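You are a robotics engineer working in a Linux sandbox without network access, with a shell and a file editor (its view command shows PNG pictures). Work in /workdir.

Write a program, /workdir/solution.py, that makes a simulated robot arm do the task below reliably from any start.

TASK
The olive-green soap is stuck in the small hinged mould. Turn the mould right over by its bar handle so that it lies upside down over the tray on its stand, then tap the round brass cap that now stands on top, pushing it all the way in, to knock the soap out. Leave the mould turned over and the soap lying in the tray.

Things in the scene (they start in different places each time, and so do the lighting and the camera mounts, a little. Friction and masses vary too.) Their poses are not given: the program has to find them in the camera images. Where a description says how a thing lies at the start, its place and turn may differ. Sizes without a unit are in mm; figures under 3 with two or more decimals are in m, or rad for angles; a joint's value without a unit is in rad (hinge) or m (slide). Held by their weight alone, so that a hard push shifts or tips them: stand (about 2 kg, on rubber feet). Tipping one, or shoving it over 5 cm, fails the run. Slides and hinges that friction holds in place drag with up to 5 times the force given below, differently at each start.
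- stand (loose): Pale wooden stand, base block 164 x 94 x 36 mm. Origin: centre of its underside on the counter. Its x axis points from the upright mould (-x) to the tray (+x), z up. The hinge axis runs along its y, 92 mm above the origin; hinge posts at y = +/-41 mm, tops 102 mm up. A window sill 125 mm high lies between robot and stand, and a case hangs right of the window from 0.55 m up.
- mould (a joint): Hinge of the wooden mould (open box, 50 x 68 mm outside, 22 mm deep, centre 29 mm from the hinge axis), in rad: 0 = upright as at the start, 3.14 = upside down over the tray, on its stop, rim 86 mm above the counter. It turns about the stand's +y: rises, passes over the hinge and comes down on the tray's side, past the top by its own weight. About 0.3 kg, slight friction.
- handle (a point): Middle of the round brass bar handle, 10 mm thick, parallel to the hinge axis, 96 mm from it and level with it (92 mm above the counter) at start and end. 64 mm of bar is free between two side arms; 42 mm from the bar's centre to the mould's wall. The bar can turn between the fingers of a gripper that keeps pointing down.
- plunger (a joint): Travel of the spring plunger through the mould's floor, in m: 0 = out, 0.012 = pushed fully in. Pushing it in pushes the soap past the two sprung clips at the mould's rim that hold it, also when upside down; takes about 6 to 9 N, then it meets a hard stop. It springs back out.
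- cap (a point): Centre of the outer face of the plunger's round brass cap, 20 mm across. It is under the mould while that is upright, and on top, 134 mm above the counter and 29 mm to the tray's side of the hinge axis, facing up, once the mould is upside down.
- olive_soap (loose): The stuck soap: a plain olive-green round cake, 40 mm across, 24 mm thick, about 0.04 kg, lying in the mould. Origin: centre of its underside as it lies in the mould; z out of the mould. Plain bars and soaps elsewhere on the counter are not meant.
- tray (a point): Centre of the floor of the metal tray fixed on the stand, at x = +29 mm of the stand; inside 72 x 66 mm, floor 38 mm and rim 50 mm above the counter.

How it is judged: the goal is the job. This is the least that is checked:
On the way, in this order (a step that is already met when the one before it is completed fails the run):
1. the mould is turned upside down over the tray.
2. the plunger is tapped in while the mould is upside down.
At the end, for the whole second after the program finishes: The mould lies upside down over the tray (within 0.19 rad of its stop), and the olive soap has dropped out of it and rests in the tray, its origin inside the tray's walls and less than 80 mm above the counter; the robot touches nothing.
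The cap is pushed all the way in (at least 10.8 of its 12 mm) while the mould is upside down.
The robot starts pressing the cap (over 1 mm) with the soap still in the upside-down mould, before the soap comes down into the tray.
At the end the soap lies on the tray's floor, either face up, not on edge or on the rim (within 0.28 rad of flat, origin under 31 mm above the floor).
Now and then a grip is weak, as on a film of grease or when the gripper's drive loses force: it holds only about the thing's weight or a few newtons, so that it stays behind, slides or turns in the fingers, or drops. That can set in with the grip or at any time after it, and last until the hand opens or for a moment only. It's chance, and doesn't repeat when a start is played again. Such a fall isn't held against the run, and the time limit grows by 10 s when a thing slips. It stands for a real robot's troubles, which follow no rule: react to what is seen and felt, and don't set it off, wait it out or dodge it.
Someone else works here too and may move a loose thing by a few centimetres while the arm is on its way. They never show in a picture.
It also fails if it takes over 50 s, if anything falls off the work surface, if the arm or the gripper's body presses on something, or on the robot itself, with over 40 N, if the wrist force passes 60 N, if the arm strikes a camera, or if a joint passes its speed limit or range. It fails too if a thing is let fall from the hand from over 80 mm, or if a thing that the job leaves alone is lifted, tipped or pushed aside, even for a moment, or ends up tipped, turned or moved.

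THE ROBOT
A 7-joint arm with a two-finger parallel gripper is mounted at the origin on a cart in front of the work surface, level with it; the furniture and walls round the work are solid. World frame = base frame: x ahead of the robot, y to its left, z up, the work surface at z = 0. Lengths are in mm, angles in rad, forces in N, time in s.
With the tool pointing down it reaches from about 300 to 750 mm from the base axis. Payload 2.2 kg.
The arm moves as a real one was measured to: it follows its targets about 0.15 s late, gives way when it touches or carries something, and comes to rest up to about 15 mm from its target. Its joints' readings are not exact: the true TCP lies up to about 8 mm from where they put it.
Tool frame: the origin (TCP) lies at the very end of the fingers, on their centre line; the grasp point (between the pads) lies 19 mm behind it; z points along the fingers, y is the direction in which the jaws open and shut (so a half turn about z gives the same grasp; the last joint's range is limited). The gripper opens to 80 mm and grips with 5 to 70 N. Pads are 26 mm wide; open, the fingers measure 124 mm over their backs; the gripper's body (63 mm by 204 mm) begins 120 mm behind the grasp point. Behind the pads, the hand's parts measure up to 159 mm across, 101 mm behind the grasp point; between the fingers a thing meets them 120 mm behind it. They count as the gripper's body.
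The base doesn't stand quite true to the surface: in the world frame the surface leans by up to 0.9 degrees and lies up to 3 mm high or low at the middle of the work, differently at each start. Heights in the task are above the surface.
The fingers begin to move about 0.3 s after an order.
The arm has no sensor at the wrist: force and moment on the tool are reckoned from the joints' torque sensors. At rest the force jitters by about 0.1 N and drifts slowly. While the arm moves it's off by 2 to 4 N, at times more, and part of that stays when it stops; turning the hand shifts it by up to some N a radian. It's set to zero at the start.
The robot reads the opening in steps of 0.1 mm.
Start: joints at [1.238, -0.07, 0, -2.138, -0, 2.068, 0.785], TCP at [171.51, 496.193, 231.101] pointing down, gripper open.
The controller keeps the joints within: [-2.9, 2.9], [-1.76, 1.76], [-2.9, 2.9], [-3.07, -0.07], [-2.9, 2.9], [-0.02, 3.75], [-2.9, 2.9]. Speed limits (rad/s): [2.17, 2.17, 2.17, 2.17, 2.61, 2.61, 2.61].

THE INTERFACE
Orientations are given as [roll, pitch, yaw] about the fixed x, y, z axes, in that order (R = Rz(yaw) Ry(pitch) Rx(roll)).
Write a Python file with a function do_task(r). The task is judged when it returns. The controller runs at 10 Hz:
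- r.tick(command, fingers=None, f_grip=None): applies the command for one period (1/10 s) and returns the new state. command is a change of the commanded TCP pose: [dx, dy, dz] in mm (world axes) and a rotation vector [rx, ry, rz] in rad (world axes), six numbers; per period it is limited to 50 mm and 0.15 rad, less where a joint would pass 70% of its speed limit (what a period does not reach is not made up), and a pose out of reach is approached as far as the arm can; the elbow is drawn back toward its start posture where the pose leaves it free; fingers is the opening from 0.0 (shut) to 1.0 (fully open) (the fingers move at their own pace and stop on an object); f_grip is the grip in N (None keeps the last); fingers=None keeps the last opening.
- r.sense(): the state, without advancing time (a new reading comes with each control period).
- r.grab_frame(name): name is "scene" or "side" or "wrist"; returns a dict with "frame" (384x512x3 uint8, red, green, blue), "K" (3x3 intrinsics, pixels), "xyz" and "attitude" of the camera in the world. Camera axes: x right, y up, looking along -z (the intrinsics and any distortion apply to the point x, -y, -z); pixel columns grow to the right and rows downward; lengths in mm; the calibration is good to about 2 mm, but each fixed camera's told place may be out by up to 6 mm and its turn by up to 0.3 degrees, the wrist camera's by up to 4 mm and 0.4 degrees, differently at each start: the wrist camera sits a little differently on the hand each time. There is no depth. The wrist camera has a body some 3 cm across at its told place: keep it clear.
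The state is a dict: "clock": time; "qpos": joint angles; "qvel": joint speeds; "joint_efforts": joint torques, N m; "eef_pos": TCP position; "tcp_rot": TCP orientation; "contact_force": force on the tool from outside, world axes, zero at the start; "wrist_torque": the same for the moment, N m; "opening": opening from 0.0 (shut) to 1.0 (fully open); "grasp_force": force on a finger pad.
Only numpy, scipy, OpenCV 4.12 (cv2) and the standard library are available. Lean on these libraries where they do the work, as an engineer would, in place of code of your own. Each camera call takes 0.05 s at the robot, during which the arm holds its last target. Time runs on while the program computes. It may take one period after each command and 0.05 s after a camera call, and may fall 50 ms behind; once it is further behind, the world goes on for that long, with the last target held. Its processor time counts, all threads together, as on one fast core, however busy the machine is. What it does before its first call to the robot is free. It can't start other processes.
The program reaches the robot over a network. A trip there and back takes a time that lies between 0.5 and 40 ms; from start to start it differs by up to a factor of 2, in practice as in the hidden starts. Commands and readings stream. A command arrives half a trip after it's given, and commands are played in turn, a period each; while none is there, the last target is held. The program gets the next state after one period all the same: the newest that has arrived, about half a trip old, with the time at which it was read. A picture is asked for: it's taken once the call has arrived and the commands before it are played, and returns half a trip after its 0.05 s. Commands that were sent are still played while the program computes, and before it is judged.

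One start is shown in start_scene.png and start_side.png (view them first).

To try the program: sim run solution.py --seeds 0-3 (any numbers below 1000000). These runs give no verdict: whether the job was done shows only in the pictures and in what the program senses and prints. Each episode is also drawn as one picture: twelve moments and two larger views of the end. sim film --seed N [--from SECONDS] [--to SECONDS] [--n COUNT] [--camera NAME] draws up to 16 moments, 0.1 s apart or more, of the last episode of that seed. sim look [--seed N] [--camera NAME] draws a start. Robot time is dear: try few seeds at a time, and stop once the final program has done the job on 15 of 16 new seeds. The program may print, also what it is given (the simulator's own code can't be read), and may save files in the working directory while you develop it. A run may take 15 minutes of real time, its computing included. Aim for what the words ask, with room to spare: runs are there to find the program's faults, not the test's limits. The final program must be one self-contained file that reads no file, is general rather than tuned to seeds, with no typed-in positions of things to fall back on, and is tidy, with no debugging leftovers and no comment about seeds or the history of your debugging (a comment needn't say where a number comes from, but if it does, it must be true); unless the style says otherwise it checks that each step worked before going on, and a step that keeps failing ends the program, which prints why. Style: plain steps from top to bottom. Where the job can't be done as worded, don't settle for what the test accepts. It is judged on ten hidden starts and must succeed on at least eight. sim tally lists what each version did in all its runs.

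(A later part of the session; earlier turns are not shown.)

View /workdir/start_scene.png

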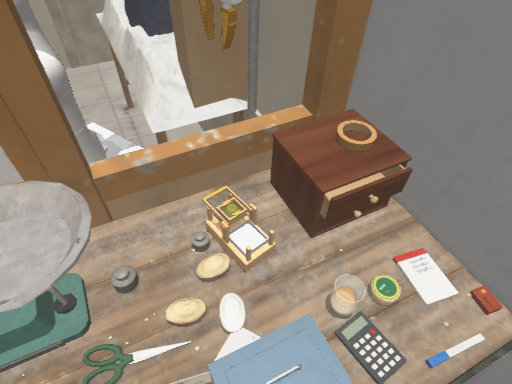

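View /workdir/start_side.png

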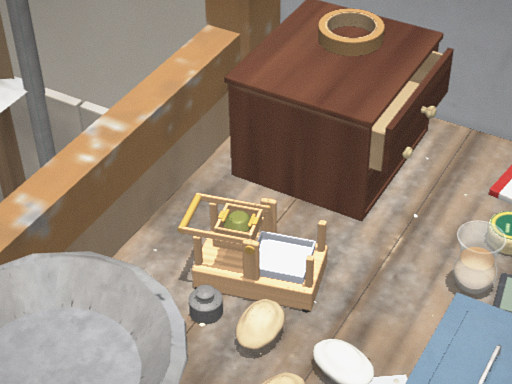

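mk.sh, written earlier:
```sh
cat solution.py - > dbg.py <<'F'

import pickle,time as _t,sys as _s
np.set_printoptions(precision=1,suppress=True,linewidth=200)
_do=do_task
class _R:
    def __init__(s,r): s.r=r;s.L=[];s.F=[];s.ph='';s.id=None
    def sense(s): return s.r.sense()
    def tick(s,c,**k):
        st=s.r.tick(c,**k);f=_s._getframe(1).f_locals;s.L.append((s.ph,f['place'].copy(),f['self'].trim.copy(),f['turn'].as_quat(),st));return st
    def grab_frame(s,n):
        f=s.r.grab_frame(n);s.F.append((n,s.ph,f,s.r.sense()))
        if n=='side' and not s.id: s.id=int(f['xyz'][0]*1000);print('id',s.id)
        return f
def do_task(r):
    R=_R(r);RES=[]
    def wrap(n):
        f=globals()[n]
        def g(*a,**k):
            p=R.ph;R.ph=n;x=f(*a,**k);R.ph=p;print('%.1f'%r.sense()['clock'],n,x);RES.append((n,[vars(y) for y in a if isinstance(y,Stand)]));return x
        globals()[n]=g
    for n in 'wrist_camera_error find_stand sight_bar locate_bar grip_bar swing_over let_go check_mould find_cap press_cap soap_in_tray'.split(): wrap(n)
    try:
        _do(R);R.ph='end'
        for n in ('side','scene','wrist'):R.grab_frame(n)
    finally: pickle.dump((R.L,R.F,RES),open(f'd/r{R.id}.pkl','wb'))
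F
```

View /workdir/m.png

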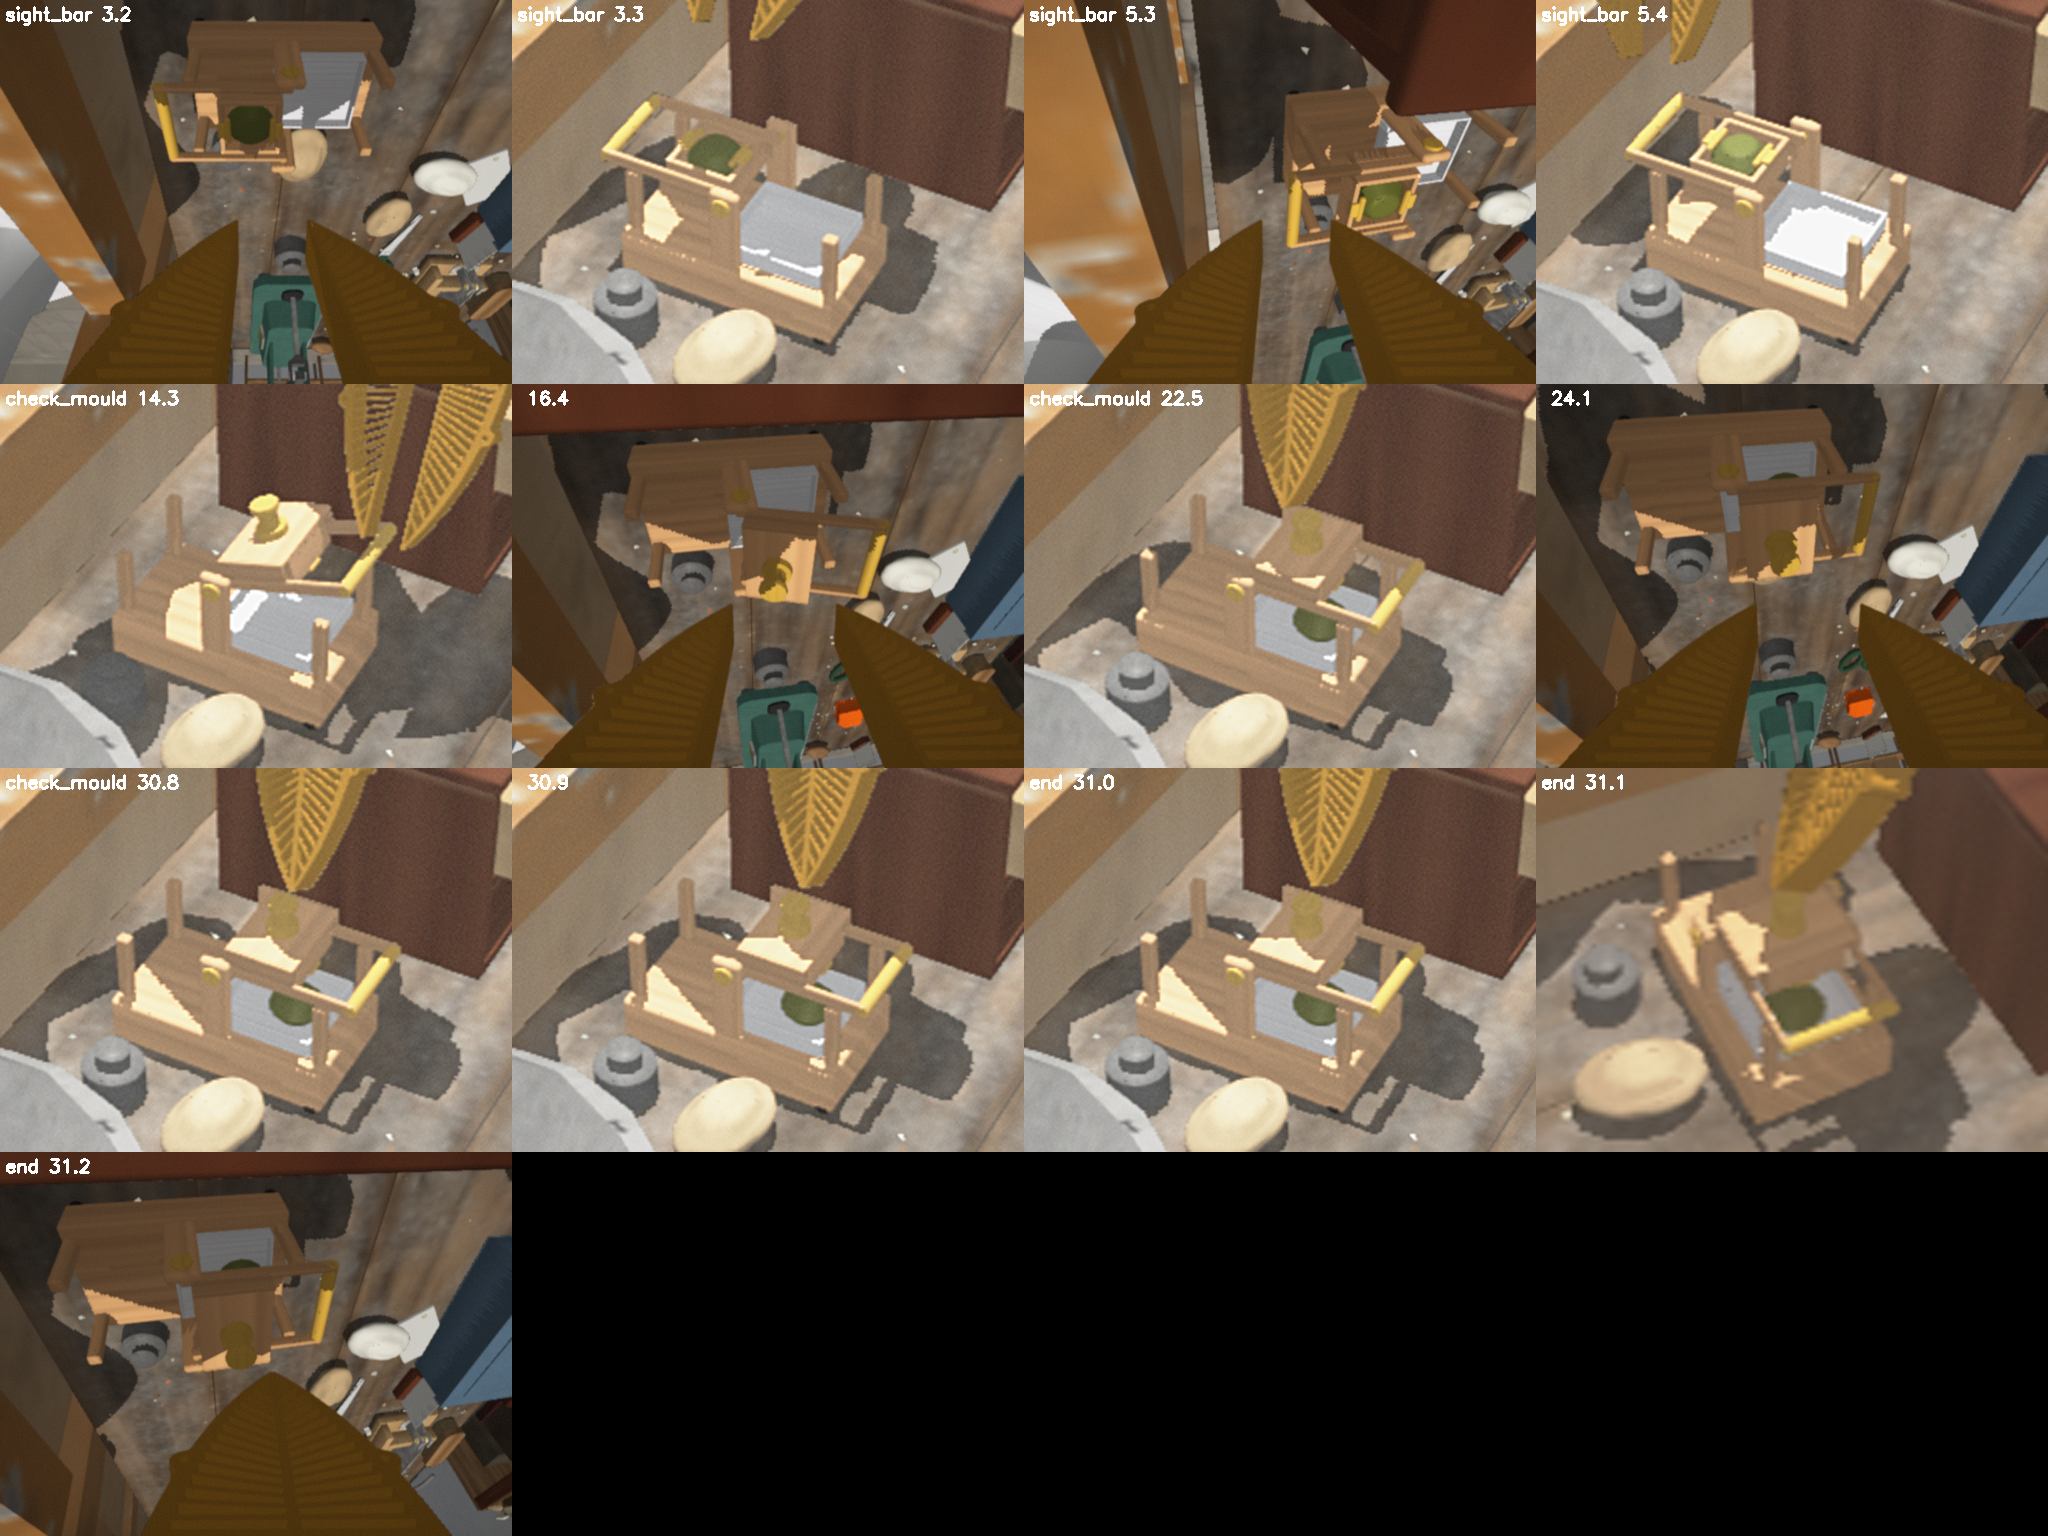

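```bash
cd /workdir; python3 - <<'E'
from ed import *
e=Ed()
e.r('tells which way up the mould lies','tells how far the mould is turned')
e.r('OVERHEAD =','SIDE_ARM = np.array([78.0, 35.0, 96.0])      # top of the handle\'s left arm, on its stop\nOVERHEAD =')
e.r('radians(165)      # any lower, the wrist camera comes near the drawer box','radians(162)      # any lower, the wrist camera comes near the drawer box\nNEARLY_OVER = np.radians(150)')
e.r('BAR_GRIP = 14.0\nPRESS_FORCE = 20.0','BAR_GRIP = 16.0\nSHUT_GRIP = 40.0')
e.r('def find_bar(view, stand, angle, reach):\n    """The clearest narrow brass stripe round where the handle should be, or None."""\n    centre = handle(angle)',
'def find_bar(view, stand, angle, slack):\n    """The clearest narrow brass stripe within `slack` of where the bar should be, or None."""\n    border = 45\n    centre, reach = handle(angle), slack + border')
e.r('''    _, contrast, _, peak = cv2.minMaxLoc(cv2.blur(narrow, (7, 55), borderType=cv2.BORDER_CONSTANT))''','''    _, contrast, _, peak = cv2.minMaxLoc(cv2.blur(narrow, (7, 55))[border:-border, border:-border])''')
e.r('blob_at(mask > 0, peak)','blob_at(mask > 0, np.add(peak, border))')
e.r('''    yaw: float


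def find_bar''','''    yaw: float

    @property
    def whole(self):
        return BAR_LENGTH - 24 < self.length < BAR_LENGTH + 6


def find_bar''')
e.r('''    for reach in (100, 55):
        bar = find_bar(view, guess, angle, reach)''','''    for slack in (45, 10):
        bar = find_bar(view, guess, angle, slack)''')
e.r('''    return guess if BAR_LENGTH - 24 < bar.length < BAR_LENGTH + 6 else None
''','''    return guess if bar.whole else None


def see_angle(view, stand):
    """The mould's angle on a stand whose place is known, or None."""
    angles = np.linspace(0, np.pi, 181)
    circle = stand.world([handle(angle) for angle in angles]) - view.place
    fits = []
    for angle in angles[::6]:
        bar = find_bar(view, stand, angle, 10)
        if bar and bar.whole and abs(bar.yaw - stand.yaw) < 0.12:
            miss = np.linalg.norm(np.cross(circle, unit(bar.middle - view.place)), axis=1)
            if miss.min() < 8:
                fits.append((miss.min(), angles[miss.argmin()]))
    return min(fits)[1] if fits else None
''')
e.r('''def unit(vectors):
    return vectors / np.linalg.norm(vectors, axis=-1, keepdims=True)


''','')
e.r('def stand_with(','''def unit(vectors):
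    return vectors / np.linalg.norm(vectors, axis=-1, keepdims=True)


def stand_with(''')
e.r('''        return Stand(self.origin + shift, self.yaw)
''','''        return Stand(self.world(shift), self.yaw)
''')
e.r('reach = 36','reach = 40');e.r('< 800','< 1400')
e.r('clearance(tcp, axes, HAND_BALLS)','clearance(tcp - stand.origin * UP, axes, HAND_BALLS)')
e.span('def plan_swing','# ------','''def plan_swing(stand, start):
    """The bar's way round the hinge from the angle `start`, and the lean at each point of it."""
    angles = np.linspace(start, LET_GO_ANGLE, int((LET_GO_ANGLE - start) / 0.2) + 2)
    points = [handle(angle) for angle in angles]
    return points, plan_leans(stand, points, last_back=BACK_BY_MOULD)


''')
e.r('# to the left, back','# to the left, back\nBACK_BY_MOULD = np.radians(10)      # further back, the fingers lean on the upturned mould')
e.r('''        self.wanted = self.sent = np.array(self.state["eef_pos"])
''','''        self.wanted = self.sent = self.wanted_before = np.array(self.state["eef_pos"])
''')
e.r('''        self.trim = np.zeros(3)
''','''        self.trim = np.zeros(3)
        self.in_contact = False
''')
e.r('''        self.wanted, self.sent, self.turn = place, target, turn
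''','''        if not self.in_contact:     # the readings trail the commands by two periods
            miss = self.wanted_before - self.state["eef_pos"]
            self.trim = np.clip(self.trim + 0.18 * miss, -18, 18)
        self.wanted_before, self.wanted, self.sent, self.turn = self.wanted, place, target, turn
''')
e.span('    def settle','    def give_way','''    def settle(self):
        """Wait until the arm rests where it is wanted."""
        self.hold(3)
        for _ in range(7):
            if np.linalg.norm(self.wanted - self.state["eef_pos"]) < 2:
                break
            self.hold()

    def push_down(self, expected, force, lowest):
        """Move down until the TCP meets `force` or passes the height `lowest`; contact is
        awaited from the height `expected`. Returns the height at which it is stopped, or None."""
        unloaded = self.force
        while self.state["eef_pos"][2] > lowest and self.wanted[2] > lowest - 40:
            load = (self.force - unloaded)[2]
            self.in_contact |= load > 4 or self.state["eef_pos"][2] < expected + 3
            if load > force:
                self.hold(3)
                return self.state["eef_pos"][2]
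            self.step(self.wanted - 2.5 * UP, self.turn)
        return None

    def withdraw(self, place):
        self.move([(place, self.turn)], 130)
        self.in_contact = False

''')
e.span('def check_mould','def holds_bar','''def look_again(arm, seen, angle):
    """The stand as the side camera now sees it, and whether it has been moved."""
    now = see_stand(arm.look("side"), seen, angle) or seen
    moved = np.linalg.norm(now.world(handle(angle)) - seen.world(handle(angle))) > 8
    if moved:
        print("the stand has been moved")
    return (now, True) if moved else (seen, False)


def check_mould(arm, seen):
    """The stand as the side camera now sees it, and the mould's angle."""
    for _ in range(TRIES):
        view = arm.look("side")
        angle = see_angle(view, seen)
        if angle is not None:
            return seen, angle
        for stop in (0, np.pi):
            now = see_stand(view, seen, stop)
            if now:
                return now, stop
        arm.withdraw(arm.wanted + 20 * UP)      # the fingers may be spoiling the view
    raise Failure("the mould's handle is not to be seen")


def sight_bar(arm, seen, aim, slack):
    """Where the wrist camera has the bar of the upright mould, relative to the side view: the
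    offset at the bar's nominal height, and how that changes with each mm of true height."""
    view = arm.look("wrist")
    bar = find_bar(view, seen.shifted(aim), 0, slack)
    if bar is None:
        return None, None
    line = seen.local(view.place) - seen.local(bar.middle)
    return seen.local(bar.middle) - handle(0), line / line[2]


def hover_over_bar(arm, seen, shift, angle):
    """Point the fingers at the bar from a short way off, following the stand if it's moved."""
    for _ in range(TRIES):
        stand = seen.shifted(shift)
        lean = plan_swing(stand, angle)[1][0]
        back_off = (stand.turn.inv() * leaning(stand, lean)).apply([0, 0, -70])
        arm.go_to(stand, handle(angle) + back_off, lean)
        arm.settle()
        seen, moved = look_again(arm, seen, angle)
        if not moved:
            return seen
    raise Failure("the stand does not keep still")


def locate_bar(arm, seen):
    """Sight the bar from overhead and then from close by. Returns the stand in the side view,
    and the shift from there to where it lies for the arm."""
    for _ in range(TRIES):
        arm.go_to(seen, OVERHEAD, speed=250)
        arm.hold(3)
        seen, _ = look_again(arm, seen, 0)
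        far, far_slope = sight_bar(arm, seen, np.zeros(3), 35)
        if far is None:
            seen = find_stand(arm)
            continue
        seen = hover_over_bar(arm, seen, far, 0)
        near, near_slope = sight_bar(arm, seen, far, 14)
        if near is not None:
            shift = near + near_slope * (far - near)[0] / (near_slope - far_slope)[0]
            if np.all(abs(shift) < [30, 30, 18]):
                return seen, shift
    raise Failure("the wrist camera could not place the bar")


''')
e.r('5 < arm.opening','3.5 < arm.opening')
e.r('''    arm.set_fingers(0, BAR_GRIP)
''','''    arm.in_contact = True
    arm.set_fingers(0, BAR_GRIP)
''')
e.span('def swing_over','def do_task','''def swing_over(arm, stand, poses, unloaded):
    """Carry the bar round the hinge until it is a little above its stop, or slips out."""
    across = stand.turn.apply([0, 1, 0])
    for _ in arm.travel(poses, 80):
        load = arm.force - unloaded
        if not holds_bar(arm) or np.linalg.norm(load) > 22:
            print("the mould jams" if holds_bar(arm) else "the bar has slipped out")
            return
        spoke = arm.state["eef_pos"] + arm.turn.apply(GRASP_POINT) - stand.world(HINGE)
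        arm.give_way(load, [unit(spoke), across], slack=3)
    arm.hold(2)


def let_go(arm):
    """Open a little, and draw the fingers back from the bar before they open further."""
    arm.set_fingers(28, BAR_GRIP)
    arm.hold(5)
    arm.withdraw(arm.wanted + 70 * unit(0.3 * UP - arm.turn.apply(UP)))
    arm.set_fingers(WORK_OPENING, BAR_GRIP)
    arm.hold(2)


def turn_mould(arm, seen, shift):
    """Turn the mould over by its bar, taking hold again wherever a slip has left it."""
    angle = 0
    for _ in range(TRIES):
        stand, unloaded = seen.shifted(shift), arm.force
        poses = [pose(stand, *way) for way in zip(*plan_swing(stand, angle))]
        if grip_bar(arm, *poses[0]):
            swing_over(arm, stand, poses[1:], unloaded)
            let_go(arm)
            seen, angle = check_mould(arm, seen)
        else:
            print("missed the bar")
            let_go(arm)
        if angle > NEARLY_OVER:
            return seen, angle
        seen = hover_over_bar(arm, seen, shift, angle)
    raise Failure("the mould could not be turned over")


def seat_mould(arm, seen, shift, angle):
    """Friction can hold the mould short of its stop: push it home by the handle's left arm."""
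    arm.set_fingers(0, SHUT_GRIP)
    for _ in range(TRIES):
        if angle > np.pi - 0.04:
            return seen
        stand = seen.shifted(shift)
        lean = plan_leans(stand, [SIDE_ARM + [0, 7, 15]], last_back=BACK_BY_MOULD)[0]
        home, turn = pose(stand, SIDE_ARM, lean, np.zeros(3))
        raised = SIDE_ARM[0] * np.tan(np.pi - angle)
        arm.go_to(stand, stand.local(home + (raised + 22) * UP + turn.apply(GRASP_POINT)), lean)
        arm.settle()
        stopped = arm.push_down(home[2] + raised, force=12, lowest=home[2] - 8)
        arm.withdraw(home + 65 * UP)
        arm.hold(2)
        if stopped is not None and stopped < home[2] + 7:
            return seen
        seen, angle = check_mould(arm, seen)
        if angle < NEARLY_OVER:
            break
    raise Failure("the mould does not come down on its stop")


def press_cap(arm, stand, lean, force):
    """Push the cap down to its hard stop with the shut fingertips; True if it went all the way."""
    touch, turn = pose(stand, CAP, lean, TIP_CORNER)
    pushed_in = touch[2] - PLUNGER_TRAVEL
    arm.move([(touch + 20 * UP, turn)], 60)
    arm.settle()
    stopped = arm.push_down(touch[2], force, lowest=pushed_in - 9)
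    arm.withdraw(touch + 40 * UP)
    return stopped is not None and stopped < pushed_in + 4


def knock_out_soap(arm, seen, shift):
    force = 18
    for _ in range(TRIES):
        stand = seen.shifted(shift)
        lean = plan_leans(stand, [CAP + 20 * UP])[0]
        arm.go_to(stand, CAP + 55 * UP, lean)
        arm.settle()
        seen, moved = look_again(arm, seen, np.pi)
        if moved:
            continue
        cap = find_cap(arm.look("wrist"), stand)
        if cap is None:
            print("the cap is not to be seen")
            continue
        pushed_in = press_cap(arm, stand_with(CAP, cap, stand.yaw), lean, force)
        if pushed_in and soap_in_tray(arm.look("side"), seen):
            return seen
        print("the soap is not in the tray" if pushed_in else "the cap did not go all the way in")
        force = 28
    raise Failure("the soap could not be knocked out")


''')
e.r('''        seen, shift = turn_mould(arm, seen)
        knock_out_soap(arm, seen, shift)
''','''        seen, shift = locate_bar(arm, seen)
        seen, angle = turn_mould(arm, seen, shift)
        seen = seat_mould(arm, seen, shift, angle)
        seen = knock_out_soap(arm, seen, shift)
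        if check_mould(arm, seen)[1] < np.pi - 0.12:
            raise Failure("the mould has not stayed on its stop")
''')
e.save()
s=open('mk.sh').read().replace('find_cap press_cap','seat_mould find_cap press_cap').replace("    try:\n        _do","""    pd=Arm.push_down
    def p2(s,expected,force,lowest):
        x=pd(s,expected,force,lowest);print('  push exp %.1f low %.1f stop'%(expected,lowest),x,'xy',s.state['eef_pos']-s.wanted,s.force);return x
    Arm.push_down=p2
    try:
        _do""").replace("def do_task(r):","Stand.__repr__=lambda s:f'{s.origin}@{np.degrees(s.yaw):.1f}'\ndef do_task(r):")
open('mk.sh','w').write(s)
E
python3 - <<'E'
from u import *
import solution as S,time
L,F,RES=pickle.load(open('d/r533036.pkl','rb'));st=S.Stand(np.array([530.6,98.2,0]),-.496)
for n,ph,f,s in F:
    if n=='side': t=time.time();print(ph,np.degrees(S.see_angle(S.View(f),st) or 0),time.time()-t)
E
sh mk.sh; sim run dbg.py --seeds 0-3
```

```text
find_stand 0.0 0.043350934982299805
sight_bar 0.0 0.03118753433227539
sight_bar 0.0 0.030771255493164062
check_mould 168.0 0.02954268455505371
check_mould 180.0 0.027437210083007812
check_mould 180.0 0.025232553482055664
 180.0 0.025722503662109375
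end 180.0 0.025709867477416992
seed 0: ran (28.29 s, 0.12 s of it while the program computed)
  peaks (forces smoothed over 0.04 s; joint_speed as a share of its limit): {'wrist_N': 22.74, 'joint_speed': 0.42}
  printed:
    0.1 wrist_camera_error [ 2.8 -0.8  2.6]
    id 533036
    0.2 find_stand [530.6  98.2   0. ]@-28.4
    3.3 sight_bar (array([14.4, -3.4,  0. ]), array([0.3, 0.7, 1. ]))
    5.7 sight_bar (array([14.3, -6.5,  0. ]), array([-0.3,  1.1,  1. ]))
    5.7 locate_bar ([530.6  98.2   0. ]@-28.4, array([14.4, -6.7, -0.2]))
    8.3 grip_bar True
    12.4 swing_over None
    14.2 let_go None
    14.3 check_mould ([530.6  98.2   0. ]@-28.4, np.float64(2.775073510670984))
      push exp 125.7 low 87.8 stop 98.57974572486802 xy [ 1.7 -0.3 15.9] [ 1.4 -0.8 11. ]
    20.1 seat_mould [530.6  98.2   0. ]@-28.4
    22.1 find_cap [567.5  70.4 133.8]
      push exp 140.4 low 119.4 stop 128.74713977603045 xy [ 0.1  0.4 25.9] [-2.1  1.  18.7]
    26.5 press_cap True
    26.6 soap_in_tray True
    26.7 check_mould ([530.6  98.2   0. ]@-28.4, np.float64(3.141592653589793))
    done: the mould is turned over and the soap lies in the tray
seed 1: ran (28.42 s, 0.07 s of it while the program computed)
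  peaks (forces smoothed over 0.04 s; joint_speed as a share of its limit): {'wrist_N': 21.54, 'joint_speed': 0.23}
  printed:
    0.1 wrist_camera_error [2.3 2.6 3.2]
    id 562293
    0.1 find_stand [516.4  94.6   0. ]@-17.0
    3.3 sight_bar (array([5.7, 6. , 0. ]), array([0.4, 0.7, 1. ]))
    5.5 sight_bar (array([3.7, 1.6, 0. ]), array([-0. ,  1.4,  1. ]))
    5.5 locate_bar ([516.4  94.6   0. ]@-17.0, array([ 3.8, -5.5, -5. ]))
    8.9 grip_bar True
    13.0 swing_over None
    14.8 let_go None
    14.8 check_mould ([516.4  94.6   0. ]@-17.0, np.float64(2.8099800957108707))
      push exp 117.9 low 83.0 stop 98.46031008802412 xy [ 0.4  1.1 16.1] [-1.2  1.3 18.3]
    20.3 check_mould ([516.4  94.6   0. ]@-17.0, np.float64(3.141592653589793))
    20.3 seat_mould [516.4  94.6   0. ]@-17.0
    21.8 find_cap [550.6  84.2 129. ]
      push exp 136.1 low 115.1 stop 126.00096960335614 xy [ 0.6 -0.1 24.9] [ 0.4  5.7 24. ]
    26.7 press_cap True
    26.8 soap_in_tray True
    26.9 check_mould ([516.4  94.6   0. ]@-17.0, np.float64(3.141592653589793))
    done: the mould is turned over and the soap lies in the tray
seed 2: ran (28.85 s, 0.07 s of it while the program computed)
  peaks (forces smoothed over 0.04 s; joint_speed as a share of its limit): {'wrist_N': 21.73, 'joint_speed': 0.35}
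  printed:
    0.1 wrist_camera_error [ 3.5 -0.6  0.9]
    id 552953
    0.1 find_stand [519.2  70.   -0. ]@-27.2
    3.4 sight_bar (array([12.1,  0.7,  0. ]), array([0.3, 0.8, 1. ]))
    5.7 sight_bar (array([ 7.9, -1.4,  0. ]), array([-0.3,  1.1,  1. ]))
    5.7 locate_bar ([519.2  70.   -0. ]@-27.2, array([ 9.9, -9. , -7.3]))
    8.7 grip_bar True
    12.9 swing_over None
    14.7 let_go None
    14.8 check_mould ([519.2  70.   -0. ]@-27.2, np.float64(2.7576202181510405))
      push exp 120.3 low 80.7 stop 95.23827687110467 xy [ 0.1  0.1 18. ] [ 1.2  1.5 17.4]
    20.2 seat_mould [519.2  70.   -0. ]@-27.2
    22.2 find_cap [547.5  39.1 126.7]
      push exp 134.0 low 113.0 stop 114.91294342675276 xy [-3.9 -8.3 25.9] [-2.5 -0.  22.6]
    27.2 press_cap True
    27.2 soap_in_tray True
    27.3 check_mould ([519.2  70.   -0. ]@-27.2, np.float64(3.141592653589793))
    done: the mould is turned over and the soap lies in the tray
seed 3: ran (28.77 s)
  peaks (forces smoothed over 0.04 s; joint_speed as a share of its limit): {'wrist_N': 24.31, 'joint_speed': 0.37}
  printed:
    0.1 wrist_camera_error [0.6 0.2 3. ]
    id 518313
    0.1 find_stand [543.5  65.3   0. ]@-20.7
    3.4 sight_bar (array([ 4.5, 14.9,  0. ]), array([0.4, 0.7, 1. ]))
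    5.8 sight_bar (array([-0.3, 13.8,  0. ]), array([-0.3,  1.3,  1. ]))
    5.8 locate_bar ([543.5  65.3   0. ]@-20.7, array([ 1.9,  5. , -7. ]))
    8.5 grip_bar True
    12.6 swing_over None
    14.4 let_go None
    14.5 check_mould ([543.5  65.3   0. ]@-20.7, np.float64(2.7576202181510405))
      push exp 120.5 low 81.0 stop 95.01249807618909 xy [ 0.2 -0.1 17.5] [ 1.2 -0.4 14.8]
    20.2 seat_mould [543.5  65.3   0. ]@-20.7
    22.1 find_cap [574.4  54.2 127. ]
      push exp 134.0 low 113.0 stop 114.16503504906547 xy [-2.7 -9.5 27.7] [-5.7 -0.1 22.8]
    27.0 press_cap True
    27.1 soap_in_tray True
    27.2 check_mould ([543.5  65.3   0. ]@-20.7, np.float64(3.12413936106985))
    done: the mould is turned over and the soap lies in the tray
seed 0 drawn, picture: /workdir/pics/film_17_0.png
seed 1 drawn, picture: /workdir/pics/film_17_1.png
seed 2 drawn, picture: /workdir/pics/film_17_2.png
seed 3 drawn, picture: /workdir/pics/film_17_3.png
4 run
```

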